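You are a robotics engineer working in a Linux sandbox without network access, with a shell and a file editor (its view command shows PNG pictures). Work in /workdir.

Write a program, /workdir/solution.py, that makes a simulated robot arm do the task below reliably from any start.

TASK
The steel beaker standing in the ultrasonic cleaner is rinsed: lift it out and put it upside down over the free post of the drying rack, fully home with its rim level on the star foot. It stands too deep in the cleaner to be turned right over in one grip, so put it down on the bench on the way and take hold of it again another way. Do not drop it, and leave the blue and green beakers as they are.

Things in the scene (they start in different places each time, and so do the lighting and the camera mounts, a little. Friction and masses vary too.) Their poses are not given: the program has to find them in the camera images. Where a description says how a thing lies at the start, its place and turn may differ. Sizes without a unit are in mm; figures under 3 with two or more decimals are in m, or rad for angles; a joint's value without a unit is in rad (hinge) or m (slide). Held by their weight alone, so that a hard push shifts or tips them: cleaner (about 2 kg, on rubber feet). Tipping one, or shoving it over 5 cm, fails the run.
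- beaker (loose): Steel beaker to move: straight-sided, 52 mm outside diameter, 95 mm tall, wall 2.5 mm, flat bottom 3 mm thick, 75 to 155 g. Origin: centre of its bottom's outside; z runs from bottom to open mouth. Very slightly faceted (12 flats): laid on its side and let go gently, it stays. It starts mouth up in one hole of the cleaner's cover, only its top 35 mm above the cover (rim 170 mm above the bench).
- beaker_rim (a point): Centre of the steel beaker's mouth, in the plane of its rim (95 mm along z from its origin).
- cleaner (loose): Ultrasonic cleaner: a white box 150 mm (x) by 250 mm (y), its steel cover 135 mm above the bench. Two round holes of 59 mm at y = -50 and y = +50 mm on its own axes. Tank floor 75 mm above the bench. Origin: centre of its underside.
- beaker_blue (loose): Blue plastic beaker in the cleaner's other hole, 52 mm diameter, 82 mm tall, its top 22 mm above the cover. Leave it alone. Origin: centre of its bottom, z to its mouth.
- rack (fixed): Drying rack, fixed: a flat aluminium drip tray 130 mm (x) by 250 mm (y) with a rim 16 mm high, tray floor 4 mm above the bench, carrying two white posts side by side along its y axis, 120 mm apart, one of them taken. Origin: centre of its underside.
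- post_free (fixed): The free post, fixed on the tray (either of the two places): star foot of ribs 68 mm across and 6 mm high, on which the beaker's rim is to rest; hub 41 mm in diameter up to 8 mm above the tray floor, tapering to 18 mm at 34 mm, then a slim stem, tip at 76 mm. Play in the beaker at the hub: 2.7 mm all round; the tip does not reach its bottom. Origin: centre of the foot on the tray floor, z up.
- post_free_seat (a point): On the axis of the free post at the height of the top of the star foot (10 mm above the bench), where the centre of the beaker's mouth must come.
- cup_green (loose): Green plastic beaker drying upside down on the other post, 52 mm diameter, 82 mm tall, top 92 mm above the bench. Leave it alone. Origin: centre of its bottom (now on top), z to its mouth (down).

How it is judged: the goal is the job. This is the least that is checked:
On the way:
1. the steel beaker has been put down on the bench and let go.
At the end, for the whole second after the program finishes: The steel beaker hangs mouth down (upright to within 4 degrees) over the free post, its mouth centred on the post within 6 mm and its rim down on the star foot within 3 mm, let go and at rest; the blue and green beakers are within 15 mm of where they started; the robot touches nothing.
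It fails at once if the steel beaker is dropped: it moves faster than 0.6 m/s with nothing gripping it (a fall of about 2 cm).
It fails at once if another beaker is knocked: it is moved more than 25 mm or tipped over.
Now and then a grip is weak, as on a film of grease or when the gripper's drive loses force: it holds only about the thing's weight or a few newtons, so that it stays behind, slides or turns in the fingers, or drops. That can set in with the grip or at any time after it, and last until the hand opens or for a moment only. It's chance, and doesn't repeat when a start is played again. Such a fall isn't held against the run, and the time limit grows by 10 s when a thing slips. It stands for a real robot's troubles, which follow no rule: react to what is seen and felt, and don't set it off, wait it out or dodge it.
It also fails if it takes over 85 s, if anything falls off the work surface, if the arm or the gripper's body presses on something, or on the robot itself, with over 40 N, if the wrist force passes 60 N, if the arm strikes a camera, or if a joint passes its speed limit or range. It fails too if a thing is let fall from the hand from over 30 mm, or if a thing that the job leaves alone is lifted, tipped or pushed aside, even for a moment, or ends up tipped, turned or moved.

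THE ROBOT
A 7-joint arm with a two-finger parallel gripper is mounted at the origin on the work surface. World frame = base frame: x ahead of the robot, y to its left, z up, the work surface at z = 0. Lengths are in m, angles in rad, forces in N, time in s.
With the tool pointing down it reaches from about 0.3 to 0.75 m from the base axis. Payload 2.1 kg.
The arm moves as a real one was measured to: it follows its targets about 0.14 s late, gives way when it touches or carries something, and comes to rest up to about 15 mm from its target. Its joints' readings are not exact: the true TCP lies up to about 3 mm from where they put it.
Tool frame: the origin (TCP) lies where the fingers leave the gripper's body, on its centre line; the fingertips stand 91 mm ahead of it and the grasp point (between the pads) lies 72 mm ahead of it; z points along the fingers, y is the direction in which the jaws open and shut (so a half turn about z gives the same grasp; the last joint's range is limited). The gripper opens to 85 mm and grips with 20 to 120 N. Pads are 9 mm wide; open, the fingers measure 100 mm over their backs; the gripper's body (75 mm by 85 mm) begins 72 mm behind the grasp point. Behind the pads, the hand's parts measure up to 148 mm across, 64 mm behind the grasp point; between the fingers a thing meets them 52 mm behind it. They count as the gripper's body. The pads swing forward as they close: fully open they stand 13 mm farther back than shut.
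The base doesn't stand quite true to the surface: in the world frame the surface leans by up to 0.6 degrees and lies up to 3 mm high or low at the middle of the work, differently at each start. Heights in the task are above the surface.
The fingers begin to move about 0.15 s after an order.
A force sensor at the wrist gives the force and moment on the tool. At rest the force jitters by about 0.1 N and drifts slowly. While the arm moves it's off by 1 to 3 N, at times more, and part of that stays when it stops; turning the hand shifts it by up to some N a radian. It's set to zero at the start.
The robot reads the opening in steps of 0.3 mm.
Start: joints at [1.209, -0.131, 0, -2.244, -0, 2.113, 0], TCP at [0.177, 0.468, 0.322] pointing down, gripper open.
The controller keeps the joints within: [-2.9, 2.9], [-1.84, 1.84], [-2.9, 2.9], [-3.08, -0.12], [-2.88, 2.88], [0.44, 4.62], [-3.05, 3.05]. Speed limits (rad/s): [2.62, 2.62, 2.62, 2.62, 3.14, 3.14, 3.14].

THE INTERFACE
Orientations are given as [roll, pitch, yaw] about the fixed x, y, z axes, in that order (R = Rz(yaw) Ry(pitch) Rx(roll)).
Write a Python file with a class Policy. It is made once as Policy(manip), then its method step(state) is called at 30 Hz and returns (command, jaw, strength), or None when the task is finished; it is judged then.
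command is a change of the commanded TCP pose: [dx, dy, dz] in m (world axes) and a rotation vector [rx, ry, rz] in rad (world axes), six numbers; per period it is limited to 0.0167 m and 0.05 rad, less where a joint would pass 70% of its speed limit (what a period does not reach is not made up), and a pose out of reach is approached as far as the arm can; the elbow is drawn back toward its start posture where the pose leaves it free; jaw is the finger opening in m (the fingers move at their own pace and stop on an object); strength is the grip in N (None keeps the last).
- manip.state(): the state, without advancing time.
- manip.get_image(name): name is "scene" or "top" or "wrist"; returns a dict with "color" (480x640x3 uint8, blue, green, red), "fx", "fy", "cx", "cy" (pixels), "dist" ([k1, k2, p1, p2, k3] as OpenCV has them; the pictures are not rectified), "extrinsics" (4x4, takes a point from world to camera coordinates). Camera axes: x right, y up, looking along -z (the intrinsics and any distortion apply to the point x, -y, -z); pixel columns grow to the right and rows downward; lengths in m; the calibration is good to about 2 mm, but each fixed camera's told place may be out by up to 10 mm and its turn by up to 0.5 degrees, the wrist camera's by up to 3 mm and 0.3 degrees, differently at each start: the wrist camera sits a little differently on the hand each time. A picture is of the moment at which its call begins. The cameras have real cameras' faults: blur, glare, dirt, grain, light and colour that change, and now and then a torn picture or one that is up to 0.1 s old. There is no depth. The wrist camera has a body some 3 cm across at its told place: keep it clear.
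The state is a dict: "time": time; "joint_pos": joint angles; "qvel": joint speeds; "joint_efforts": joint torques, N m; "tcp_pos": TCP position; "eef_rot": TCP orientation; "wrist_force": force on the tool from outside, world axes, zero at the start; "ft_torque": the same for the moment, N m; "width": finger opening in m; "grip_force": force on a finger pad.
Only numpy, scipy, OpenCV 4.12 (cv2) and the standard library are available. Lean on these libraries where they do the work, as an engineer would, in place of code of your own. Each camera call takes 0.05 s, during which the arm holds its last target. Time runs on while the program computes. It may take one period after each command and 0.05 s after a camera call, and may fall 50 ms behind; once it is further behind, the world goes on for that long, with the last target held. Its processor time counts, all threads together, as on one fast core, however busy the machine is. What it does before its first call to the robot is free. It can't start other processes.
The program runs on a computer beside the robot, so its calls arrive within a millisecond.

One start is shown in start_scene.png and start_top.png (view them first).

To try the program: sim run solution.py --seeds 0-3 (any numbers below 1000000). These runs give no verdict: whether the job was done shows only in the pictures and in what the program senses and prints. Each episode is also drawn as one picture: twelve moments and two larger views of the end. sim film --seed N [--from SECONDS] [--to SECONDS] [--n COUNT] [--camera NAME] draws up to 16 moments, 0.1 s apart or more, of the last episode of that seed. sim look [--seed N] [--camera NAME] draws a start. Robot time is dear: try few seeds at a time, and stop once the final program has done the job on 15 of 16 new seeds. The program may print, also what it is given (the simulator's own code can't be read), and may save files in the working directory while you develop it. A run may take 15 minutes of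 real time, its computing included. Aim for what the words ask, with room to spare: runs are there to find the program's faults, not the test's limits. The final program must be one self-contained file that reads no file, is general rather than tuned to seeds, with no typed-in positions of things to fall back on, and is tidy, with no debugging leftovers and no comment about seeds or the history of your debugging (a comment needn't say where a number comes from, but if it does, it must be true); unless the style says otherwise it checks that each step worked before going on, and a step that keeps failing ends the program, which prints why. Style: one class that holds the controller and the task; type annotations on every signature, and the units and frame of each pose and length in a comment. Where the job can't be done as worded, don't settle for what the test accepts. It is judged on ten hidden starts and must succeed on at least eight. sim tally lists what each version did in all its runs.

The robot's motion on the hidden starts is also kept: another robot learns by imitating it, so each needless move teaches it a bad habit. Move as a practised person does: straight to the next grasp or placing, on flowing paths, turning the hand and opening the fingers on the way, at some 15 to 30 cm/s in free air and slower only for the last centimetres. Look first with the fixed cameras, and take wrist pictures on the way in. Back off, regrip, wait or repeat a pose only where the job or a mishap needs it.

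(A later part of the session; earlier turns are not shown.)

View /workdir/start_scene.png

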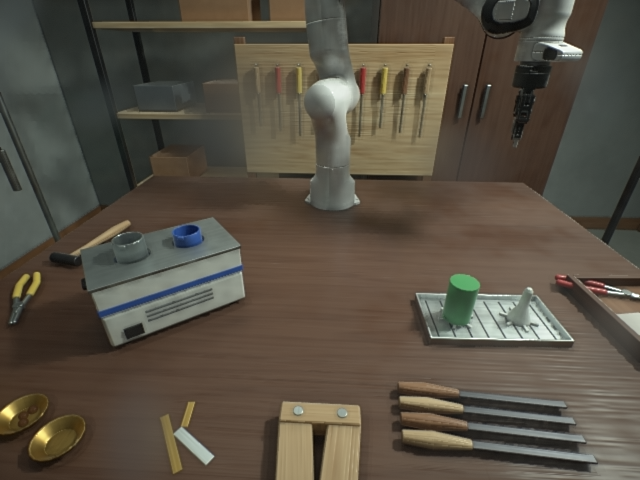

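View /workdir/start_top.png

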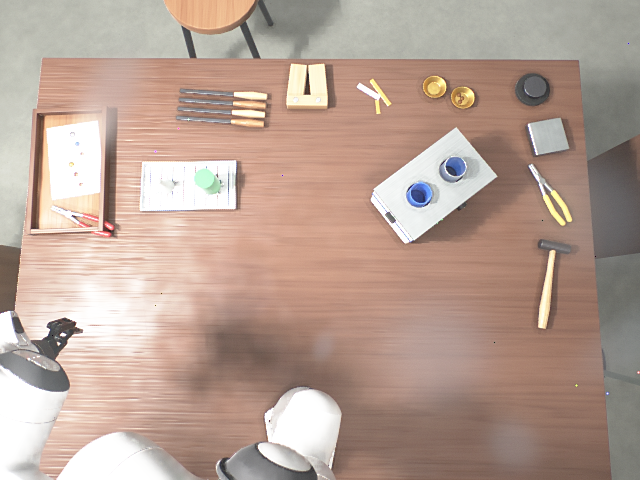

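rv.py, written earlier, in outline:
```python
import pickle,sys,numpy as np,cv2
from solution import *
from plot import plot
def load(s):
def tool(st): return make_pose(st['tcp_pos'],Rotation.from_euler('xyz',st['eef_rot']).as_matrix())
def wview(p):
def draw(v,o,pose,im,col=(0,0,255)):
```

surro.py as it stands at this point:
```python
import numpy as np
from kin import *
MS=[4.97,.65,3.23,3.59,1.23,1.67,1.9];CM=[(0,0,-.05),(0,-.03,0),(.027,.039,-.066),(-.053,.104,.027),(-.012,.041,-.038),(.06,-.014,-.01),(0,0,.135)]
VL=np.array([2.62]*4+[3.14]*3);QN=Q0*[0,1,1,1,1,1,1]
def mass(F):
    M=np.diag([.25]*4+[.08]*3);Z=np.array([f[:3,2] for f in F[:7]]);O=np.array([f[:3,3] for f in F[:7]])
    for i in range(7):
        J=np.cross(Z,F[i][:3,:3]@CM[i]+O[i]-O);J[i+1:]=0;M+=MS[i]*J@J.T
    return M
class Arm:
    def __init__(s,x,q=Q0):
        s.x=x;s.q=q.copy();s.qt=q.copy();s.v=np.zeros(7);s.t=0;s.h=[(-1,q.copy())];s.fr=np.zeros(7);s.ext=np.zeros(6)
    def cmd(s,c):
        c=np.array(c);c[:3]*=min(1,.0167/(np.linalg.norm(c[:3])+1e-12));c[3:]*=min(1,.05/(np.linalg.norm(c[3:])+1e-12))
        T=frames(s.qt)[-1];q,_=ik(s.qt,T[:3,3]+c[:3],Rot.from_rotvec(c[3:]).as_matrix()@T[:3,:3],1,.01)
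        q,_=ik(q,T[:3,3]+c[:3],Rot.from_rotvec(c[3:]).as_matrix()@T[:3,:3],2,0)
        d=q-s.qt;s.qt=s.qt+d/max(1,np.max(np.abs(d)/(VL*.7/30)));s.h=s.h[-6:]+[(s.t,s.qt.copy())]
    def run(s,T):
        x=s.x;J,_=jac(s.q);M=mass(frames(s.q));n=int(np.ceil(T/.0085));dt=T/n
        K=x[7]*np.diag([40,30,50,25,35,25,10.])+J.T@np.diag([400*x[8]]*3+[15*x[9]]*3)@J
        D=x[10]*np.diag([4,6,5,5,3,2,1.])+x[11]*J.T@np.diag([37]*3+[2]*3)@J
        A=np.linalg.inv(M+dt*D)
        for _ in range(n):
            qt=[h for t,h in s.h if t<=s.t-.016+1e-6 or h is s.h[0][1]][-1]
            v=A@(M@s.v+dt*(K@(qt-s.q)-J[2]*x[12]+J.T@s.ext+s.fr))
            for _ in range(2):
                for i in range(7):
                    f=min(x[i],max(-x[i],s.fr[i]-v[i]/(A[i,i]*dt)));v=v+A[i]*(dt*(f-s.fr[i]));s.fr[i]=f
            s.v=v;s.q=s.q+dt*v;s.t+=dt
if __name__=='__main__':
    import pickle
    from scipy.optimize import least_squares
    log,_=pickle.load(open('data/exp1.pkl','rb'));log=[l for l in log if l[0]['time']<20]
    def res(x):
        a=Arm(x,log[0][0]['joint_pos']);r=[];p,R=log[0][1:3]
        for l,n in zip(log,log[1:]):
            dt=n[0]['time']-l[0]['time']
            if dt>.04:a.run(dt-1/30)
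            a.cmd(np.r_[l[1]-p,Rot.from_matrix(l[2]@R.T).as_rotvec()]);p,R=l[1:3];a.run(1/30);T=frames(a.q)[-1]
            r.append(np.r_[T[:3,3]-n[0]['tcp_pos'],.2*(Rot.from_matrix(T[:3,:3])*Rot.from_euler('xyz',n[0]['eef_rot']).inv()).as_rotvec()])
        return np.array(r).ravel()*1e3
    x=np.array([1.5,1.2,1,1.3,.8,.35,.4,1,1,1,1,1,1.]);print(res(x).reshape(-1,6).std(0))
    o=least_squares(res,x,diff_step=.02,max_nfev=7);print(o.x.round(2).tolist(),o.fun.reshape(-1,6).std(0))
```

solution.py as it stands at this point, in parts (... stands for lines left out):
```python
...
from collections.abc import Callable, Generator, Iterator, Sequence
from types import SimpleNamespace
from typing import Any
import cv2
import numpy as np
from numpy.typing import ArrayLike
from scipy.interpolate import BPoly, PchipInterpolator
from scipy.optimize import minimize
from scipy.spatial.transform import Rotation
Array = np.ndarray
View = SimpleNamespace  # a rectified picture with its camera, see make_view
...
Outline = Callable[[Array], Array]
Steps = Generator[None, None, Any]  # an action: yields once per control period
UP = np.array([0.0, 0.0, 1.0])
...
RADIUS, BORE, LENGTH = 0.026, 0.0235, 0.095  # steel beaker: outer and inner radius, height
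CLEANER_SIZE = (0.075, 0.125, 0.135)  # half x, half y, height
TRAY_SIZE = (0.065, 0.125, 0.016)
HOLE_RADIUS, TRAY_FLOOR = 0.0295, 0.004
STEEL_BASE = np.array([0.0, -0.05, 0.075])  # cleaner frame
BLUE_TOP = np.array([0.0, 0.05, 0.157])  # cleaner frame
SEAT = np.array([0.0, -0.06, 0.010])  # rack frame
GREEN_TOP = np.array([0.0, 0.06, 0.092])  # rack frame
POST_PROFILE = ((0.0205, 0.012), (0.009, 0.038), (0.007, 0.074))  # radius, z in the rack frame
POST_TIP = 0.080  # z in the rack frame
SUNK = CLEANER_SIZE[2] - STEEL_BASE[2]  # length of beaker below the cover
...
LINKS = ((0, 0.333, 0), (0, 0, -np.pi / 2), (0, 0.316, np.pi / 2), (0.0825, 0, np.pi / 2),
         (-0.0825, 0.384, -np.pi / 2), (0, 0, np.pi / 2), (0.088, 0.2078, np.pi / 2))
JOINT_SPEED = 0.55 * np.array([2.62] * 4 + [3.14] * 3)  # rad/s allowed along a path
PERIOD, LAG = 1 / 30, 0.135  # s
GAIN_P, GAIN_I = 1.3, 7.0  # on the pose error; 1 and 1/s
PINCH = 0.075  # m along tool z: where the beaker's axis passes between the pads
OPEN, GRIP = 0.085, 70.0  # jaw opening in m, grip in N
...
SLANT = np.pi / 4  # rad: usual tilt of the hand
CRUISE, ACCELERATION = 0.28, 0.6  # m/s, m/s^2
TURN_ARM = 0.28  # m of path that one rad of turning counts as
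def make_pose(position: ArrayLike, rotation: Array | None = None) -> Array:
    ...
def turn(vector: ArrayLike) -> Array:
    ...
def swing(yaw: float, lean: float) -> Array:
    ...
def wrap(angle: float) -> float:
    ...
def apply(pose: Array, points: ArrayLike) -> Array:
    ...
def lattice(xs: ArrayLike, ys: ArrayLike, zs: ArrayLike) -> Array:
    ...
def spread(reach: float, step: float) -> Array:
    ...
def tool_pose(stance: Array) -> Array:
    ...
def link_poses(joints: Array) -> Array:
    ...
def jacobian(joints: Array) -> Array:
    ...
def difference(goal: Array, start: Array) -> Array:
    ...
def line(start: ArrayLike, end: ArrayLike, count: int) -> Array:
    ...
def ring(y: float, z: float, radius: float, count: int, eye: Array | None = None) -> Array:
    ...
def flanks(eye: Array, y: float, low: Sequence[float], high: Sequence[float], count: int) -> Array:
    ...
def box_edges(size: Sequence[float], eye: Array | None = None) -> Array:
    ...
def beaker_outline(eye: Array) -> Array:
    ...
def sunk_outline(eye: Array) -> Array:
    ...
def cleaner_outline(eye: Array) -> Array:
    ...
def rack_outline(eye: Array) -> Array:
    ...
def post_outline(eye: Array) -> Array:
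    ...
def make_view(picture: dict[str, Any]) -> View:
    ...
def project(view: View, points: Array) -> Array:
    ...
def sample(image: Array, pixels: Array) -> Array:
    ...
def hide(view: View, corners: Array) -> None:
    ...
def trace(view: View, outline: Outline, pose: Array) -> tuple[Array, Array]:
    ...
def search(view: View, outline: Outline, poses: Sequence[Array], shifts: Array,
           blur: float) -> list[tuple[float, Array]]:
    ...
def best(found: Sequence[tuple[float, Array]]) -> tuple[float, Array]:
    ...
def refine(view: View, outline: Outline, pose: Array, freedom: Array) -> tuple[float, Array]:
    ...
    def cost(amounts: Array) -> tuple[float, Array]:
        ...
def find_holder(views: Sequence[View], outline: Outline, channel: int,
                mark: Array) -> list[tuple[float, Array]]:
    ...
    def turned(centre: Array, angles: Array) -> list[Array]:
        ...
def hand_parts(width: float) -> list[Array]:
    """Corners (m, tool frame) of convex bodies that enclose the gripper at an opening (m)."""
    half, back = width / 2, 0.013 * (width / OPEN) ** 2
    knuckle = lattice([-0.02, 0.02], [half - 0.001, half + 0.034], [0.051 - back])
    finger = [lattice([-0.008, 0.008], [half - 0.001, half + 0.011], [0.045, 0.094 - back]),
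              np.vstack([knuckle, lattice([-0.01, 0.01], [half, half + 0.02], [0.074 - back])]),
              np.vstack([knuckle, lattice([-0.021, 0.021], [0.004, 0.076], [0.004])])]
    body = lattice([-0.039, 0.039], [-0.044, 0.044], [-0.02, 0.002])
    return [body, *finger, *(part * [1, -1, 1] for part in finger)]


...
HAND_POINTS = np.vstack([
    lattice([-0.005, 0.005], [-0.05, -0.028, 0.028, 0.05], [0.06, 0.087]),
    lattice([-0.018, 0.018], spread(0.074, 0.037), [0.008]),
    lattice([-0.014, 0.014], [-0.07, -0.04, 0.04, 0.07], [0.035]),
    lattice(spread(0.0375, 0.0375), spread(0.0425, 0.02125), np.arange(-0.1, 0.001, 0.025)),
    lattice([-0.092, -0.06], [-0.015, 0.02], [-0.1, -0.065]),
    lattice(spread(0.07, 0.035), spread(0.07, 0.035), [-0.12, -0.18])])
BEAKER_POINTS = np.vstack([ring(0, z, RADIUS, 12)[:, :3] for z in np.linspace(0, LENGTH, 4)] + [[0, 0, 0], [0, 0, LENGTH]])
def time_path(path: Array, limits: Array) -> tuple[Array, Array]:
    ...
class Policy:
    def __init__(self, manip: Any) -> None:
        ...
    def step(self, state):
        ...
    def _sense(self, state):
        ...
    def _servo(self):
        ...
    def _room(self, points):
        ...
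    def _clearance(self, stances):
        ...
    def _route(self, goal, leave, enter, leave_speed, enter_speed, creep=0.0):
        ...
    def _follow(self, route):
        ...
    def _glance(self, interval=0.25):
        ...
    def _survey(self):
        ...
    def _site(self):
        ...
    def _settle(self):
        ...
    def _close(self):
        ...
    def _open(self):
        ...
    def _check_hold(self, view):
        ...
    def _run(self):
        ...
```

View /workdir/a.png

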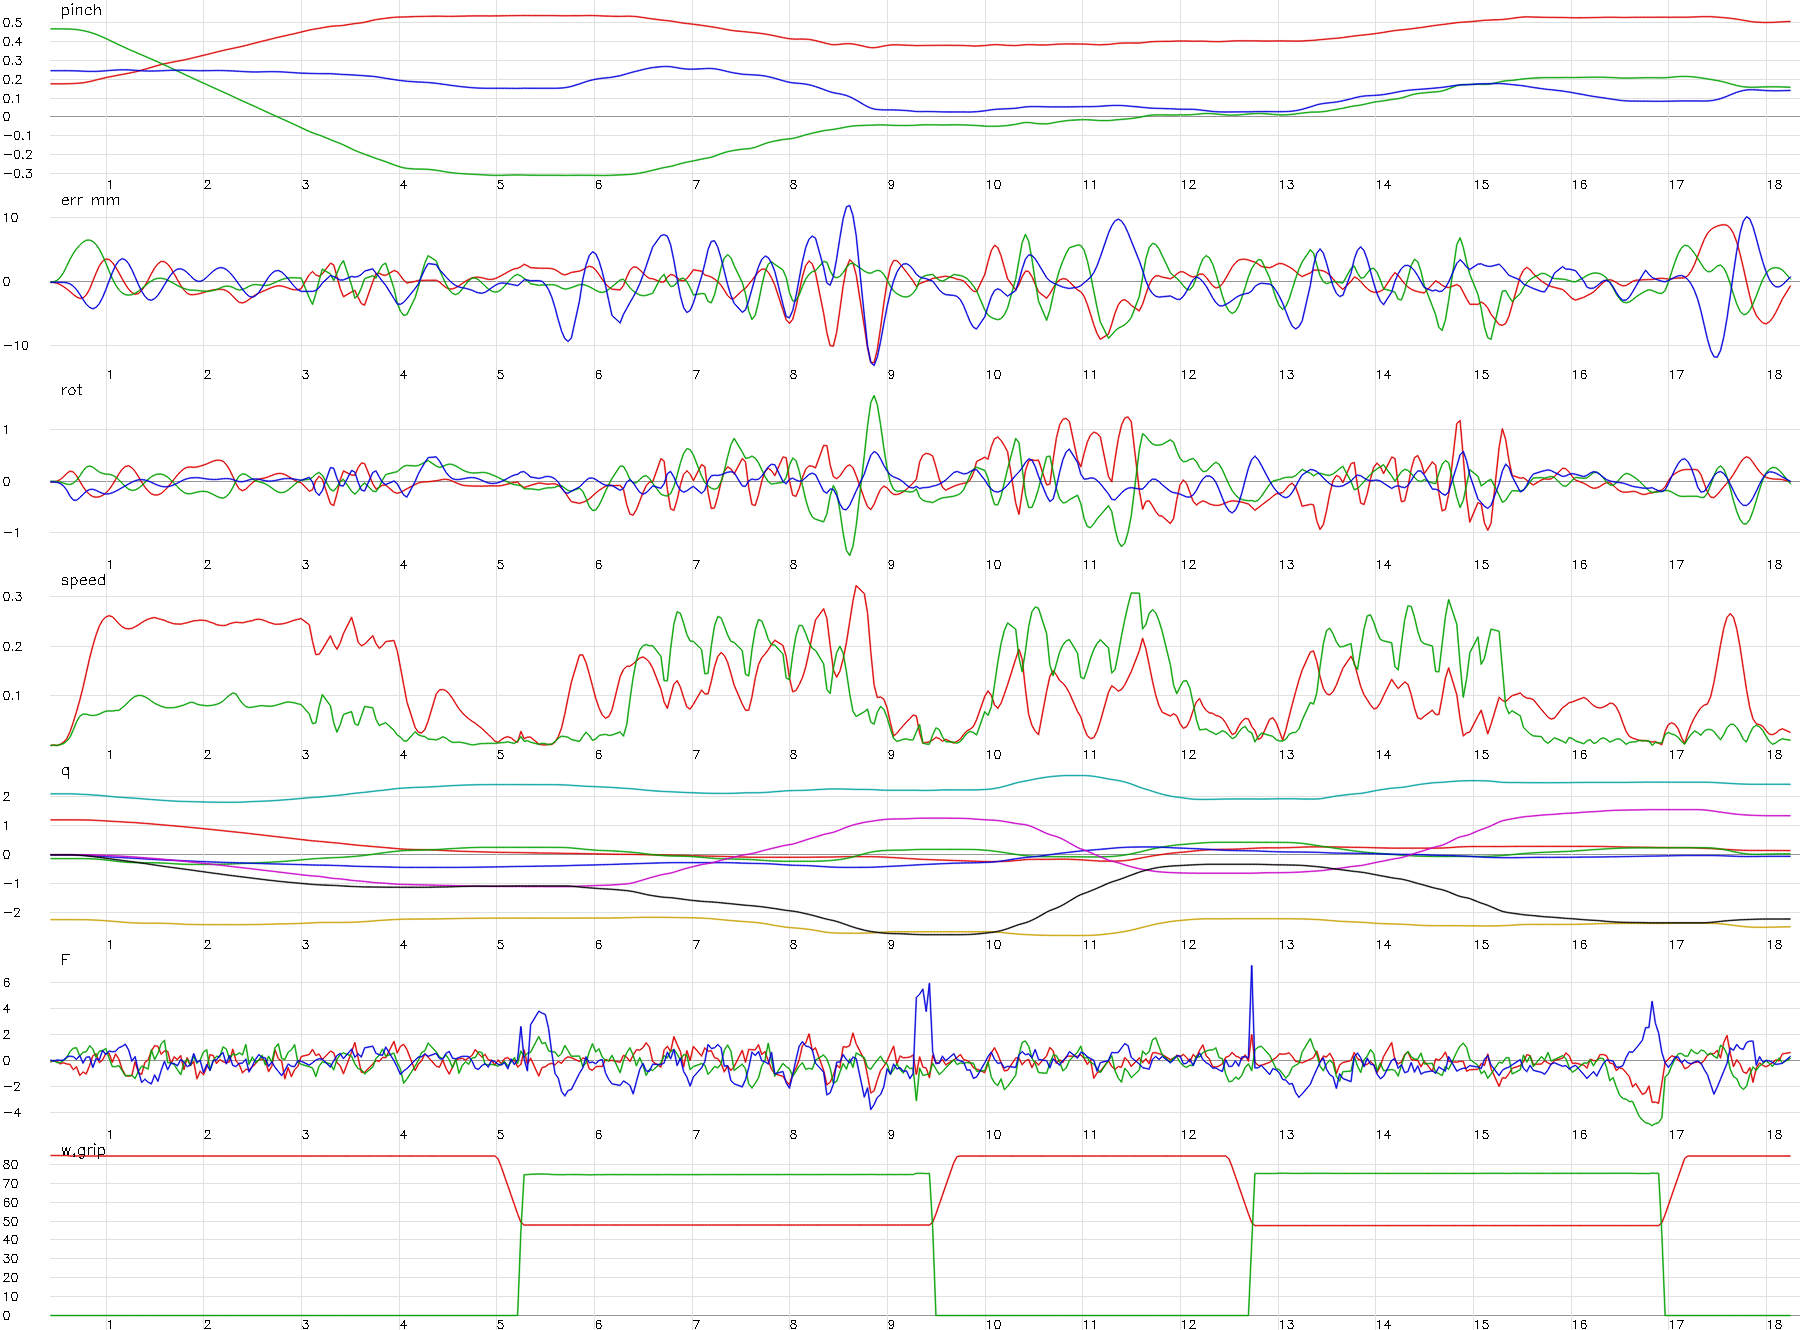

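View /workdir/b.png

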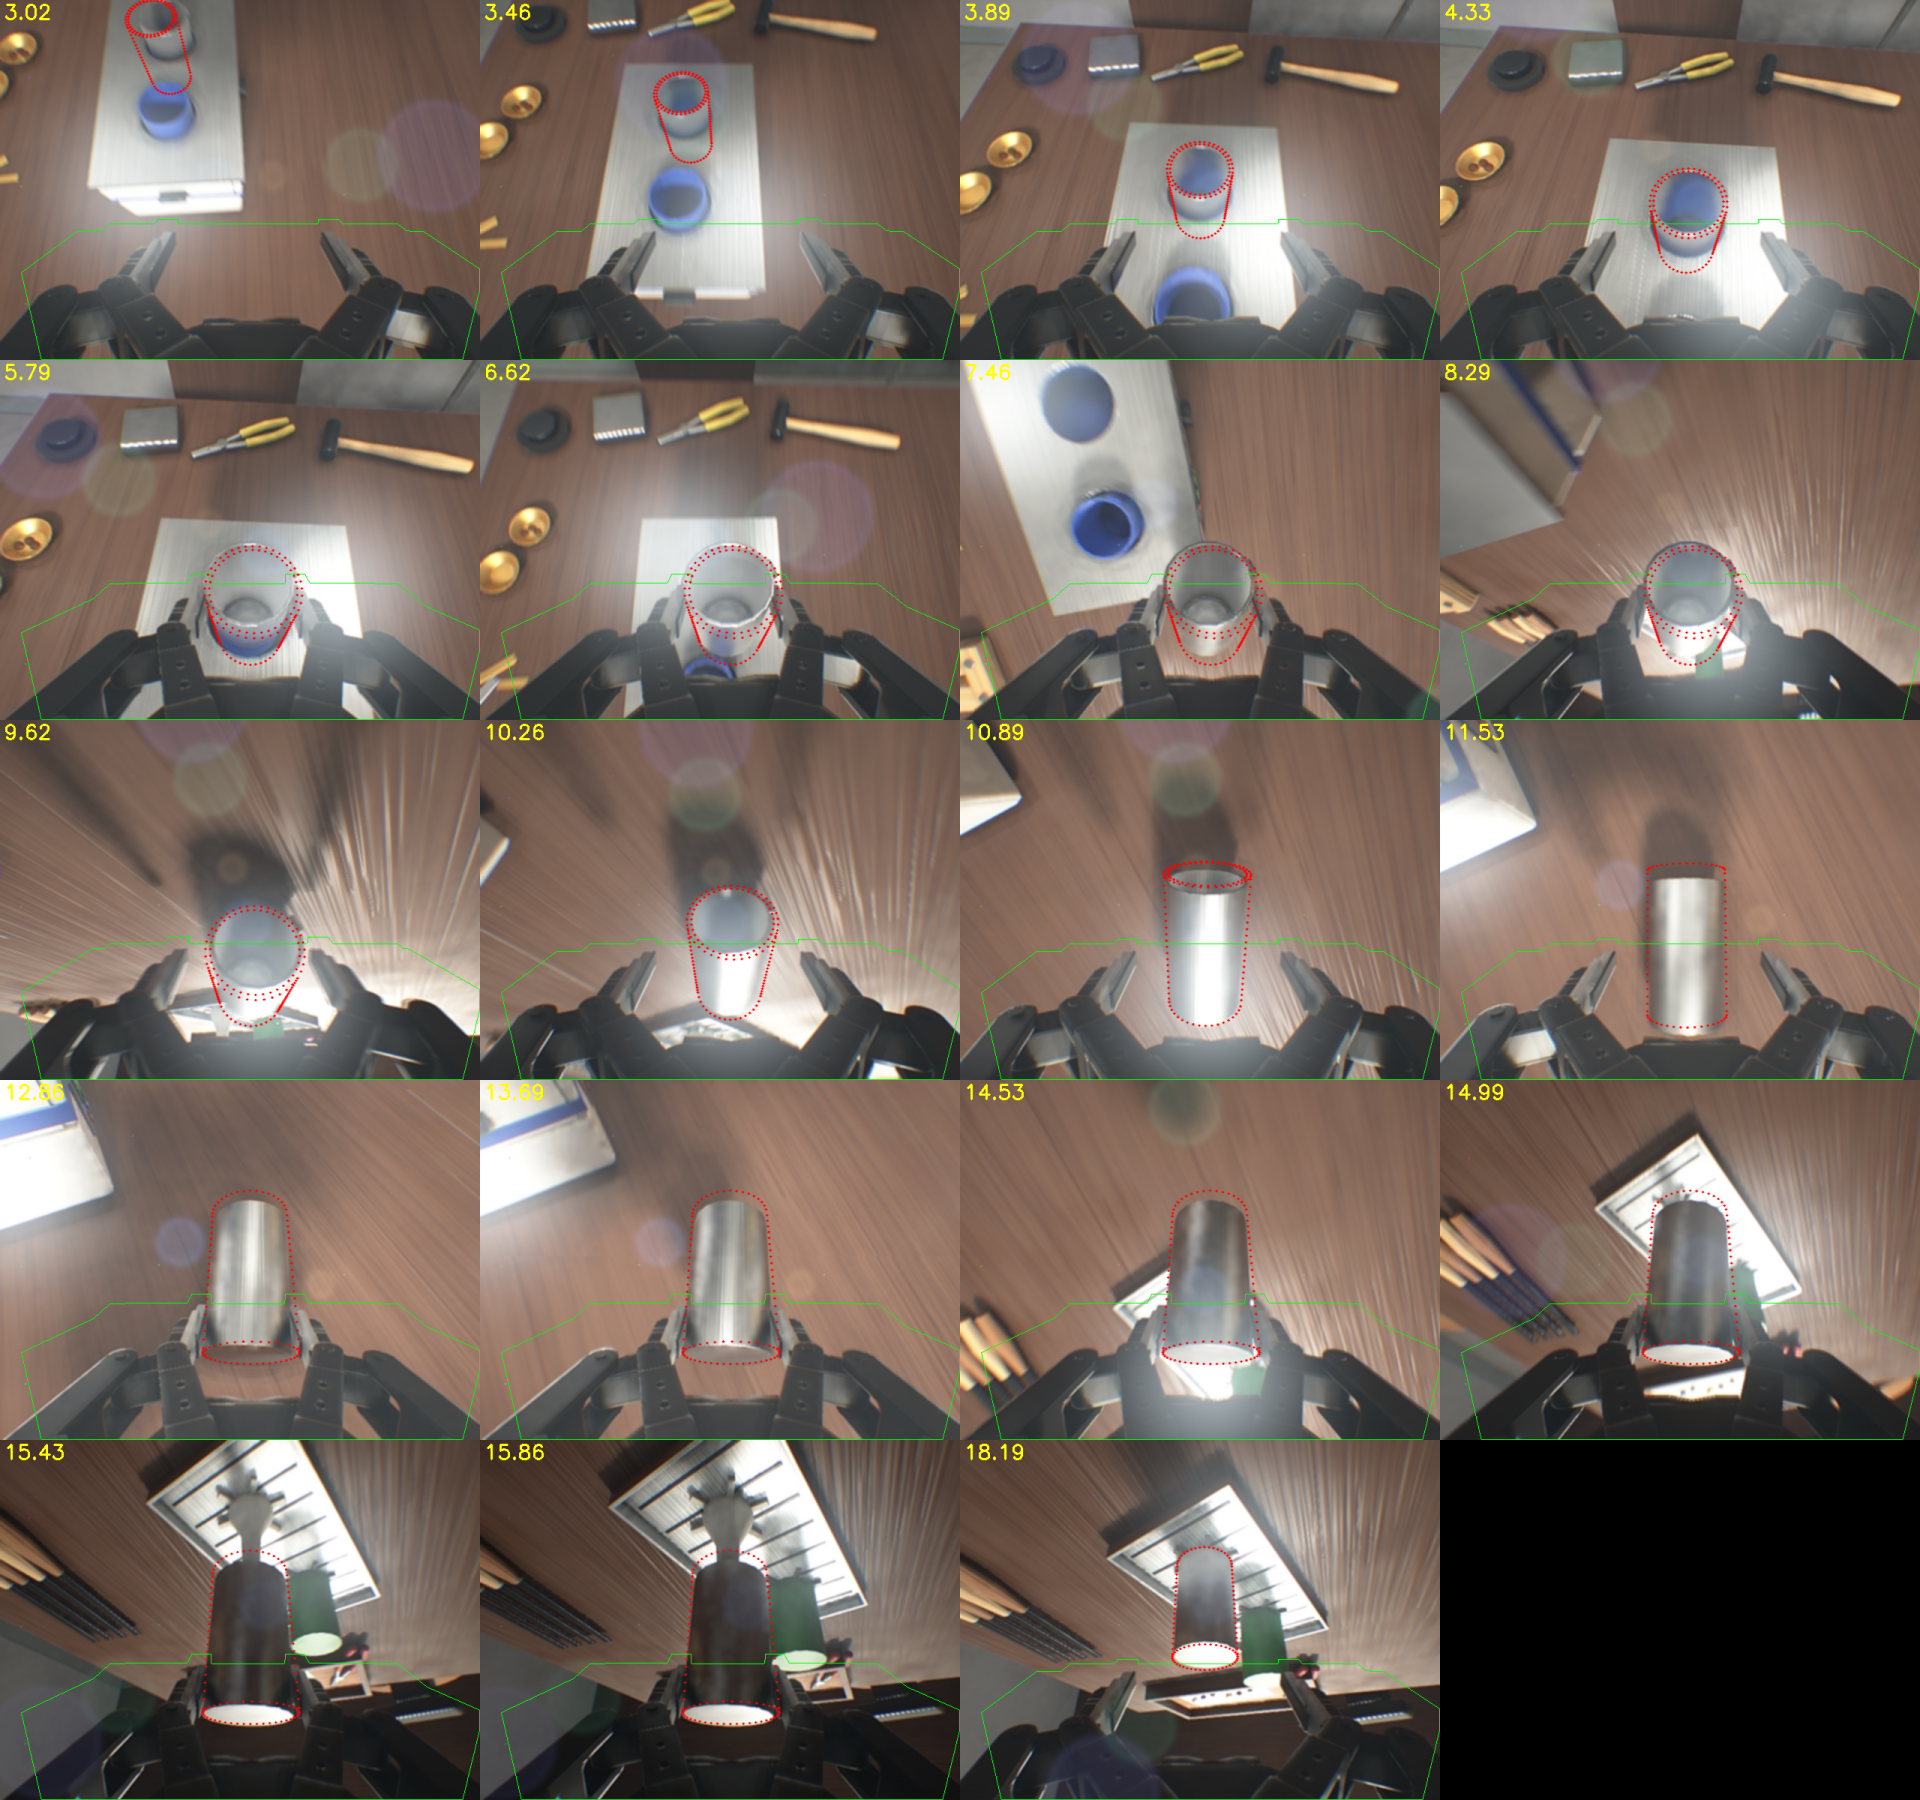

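```bash
cd /workdir; cp data/run_2.pkl data/run_902.pkl; python3 - <<'E'
s=open('surro.py').read()
s=s[:s.index("if __name__")]
s=s.replace("M=mass(frames(s.q))","M=mass(frames(s.q))*x[13]+np.diag([x[15]]*4+[0]*3)")
s=s.replace("qt=[h for t,h in s.h if t<=s.t-.016+1e-6 or h is s.h[0][1]][-1]","qt=s.h[0][1]+sum((b[1]-a[1])*min(1,max(0,(s.t-b[0]-x[14])*30+.5)) for a,b in zip(s.h,s.h[1:]))")
open('surro.py','w').write(s)
E
cat > fit.py <<'E'
from surro import *
import pickle,rv
from multiprocessing import Pool
from scipy.optimize import least_squares
log,_=pickle.load(open('data/exp1.pkl','rb'));A=[l for l in log if l[0]['time']<20]
B=[(l[0],l[3][:3,3],l[3][:3,:3]) for l in rv.load(902)[0] if l[0]['time']<9.2]
def sim(x,log):
    st=log[0][0];a=Arm(x,st['joint_pos']);r=[];p,R=st['tcp_pos'],rv.tool(st)[:3,:3]
    for l,n in zip(log,log[1:]):
        dt=n[0]['time']-l[0]['time']
        if dt>.04 and log is A:a.run(dt-1/30)
        a.cmd(np.r_[l[1]-p,Rot.from_matrix(l[2]@R.T).as_rotvec()]);p,R=l[1:3];a.run(1/30 if log is A else dt);T=frames(a.q)[-1]
        r.append(np.r_[T[:3,3]-n[0]['tcp_pos'],.2*(Rot.from_matrix(T[:3,:3])*Rot.from_euler('xyz',n[0]['eef_rot']).inv()).as_rotvec()])
    r=np.array(r)*1e3;return np.r_[r.ravel(),2*(r[4:]-r[:-4]).ravel()]
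def res(x): return np.r_[sim(x,A),sim(x,B)]
with Pool(4) as p:
    def J(x):
        h=.03*np.abs(x)+.002;R=p.map(res,[x]+list(x+np.diag(h)));return ((np.array(R[1:])-R[0])/h[:,None]).T
    x=np.array([.9,1.2,.8,1.2,.7,.35,.35,1,1,1,1,1,2.,1,.02,.2])
    o=least_squares(res,x,J,bounds=(0,10),x_scale=x,max_nfev=14);print(o.x.round(3).tolist(),o.fun.reshape(-1,6).std(0))
E
time OMP_NUM_THREADS=1 python3 fit.py
```

```bash
cd /workdir; python3 - <<'E'
s=open('p1.py').read()
a=s.index("    knuckle = lattice");b=s.index("    return [body, *finger")
s=s[:a]+'''    knuckle = lattice([-0.02, 0.02], [half - 0.001, half + 0.022], [0.038 - back])
    finger = [lattice([-0.008, 0.008], [half, half + 0.009], [0.04, 0.094 - back]),
              lattice([-0.009, 0.009], [half + 0.004, half + 0.016], [0.03, 0.07 - back]),
              np.vstack([knuckle, lattice([-0.021, 0.021], [0.008, 0.08], [-0.008])])]
    body = lattice([-0.019, 0.019], [-0.08, 0.08], [-0.04, -0.011])
'''+s[b:]
open('p1.py','w').write(s)
E
cat p1.py p2.py > solution.py; cat > t6.py <<'E'
from rv import *
import solution as S
L,P=load(902);W=[p for p in P if p[0]=='wrist']
I=[]
for t in(4.33,7.46,10.26,11.53,13.69,15.43):
    p=min(W,key=lambda p:abs(p[1]['time']-t));v=wview(p);im=cv2.undistort(p[2]['color'],np.array([[392.17,0,323.92],[0,391.62,243.78],[0,0,1]]),p[2]['dist']);cv2.drawContours(im,cv2.findContours(1-v.clear,cv2.RETR_LIST,1)[0],-1,(0,255,0));I.append(cv2.resize(im[130:460,170:490],None,fx=2,fy=2,interpolation=cv2.INTER_CUBIC))
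sheet(I,'a.png',3,1)
# multi-view fit of the lying beaker with free sizes
V=[wview(p) for p in W if 9.6<p[1]['time']<12.2]
Fs=[cv2.GaussianBlur(v.edges,(0,0),1.5) for v in V]
B=[p for p in W if 9.6<p[1]['time']][0][3]['beaker']
def sc(x):
    S.RADIUS,S.BORE,S.LENGTH=.026+x[4]*1e-3,.0235+x[5]*1e-3,.095+x[6]*1e-3
    T=make_pose(B[:3,3]+x[:3]*1e-3,turn(UP*x[3]*.01)@B[:3,:3]);o=[]
    for v,f in zip(V,Fs):
        p,w=trace(v,beaker_outline,T);o.append((sample(f,project(v,p[None]))*w).sum()/len(p))
    return np.array(o)
r=minimize(lambda x:-sc(x).sum(),[3,4,-4,0,-.5,-.5,0],method='Powell');print(r.x,sc(r.x))
E
python3 t6.py
```

View /workdir/a.png

```text
[0.187, 0.869, 0.546, 0.695, 0.445, 0.335, 0.205, 0.605, 0.85, 1.47, 0.679, 0.894, 1.937, 0.611, 0.047, 0.17] [1.996 1.665 2.046 1.655 1.387 1.197]

real	2m5.395s
user	6m17.:00s
sys	0m0.182s
```

```text
[ 3.908  6.025 -6.365 -1.178 -0.896  1.018 -0.18 ] [0.336 0.311 0.354 0.406 0.438 0.243 0.219 0.384]
```

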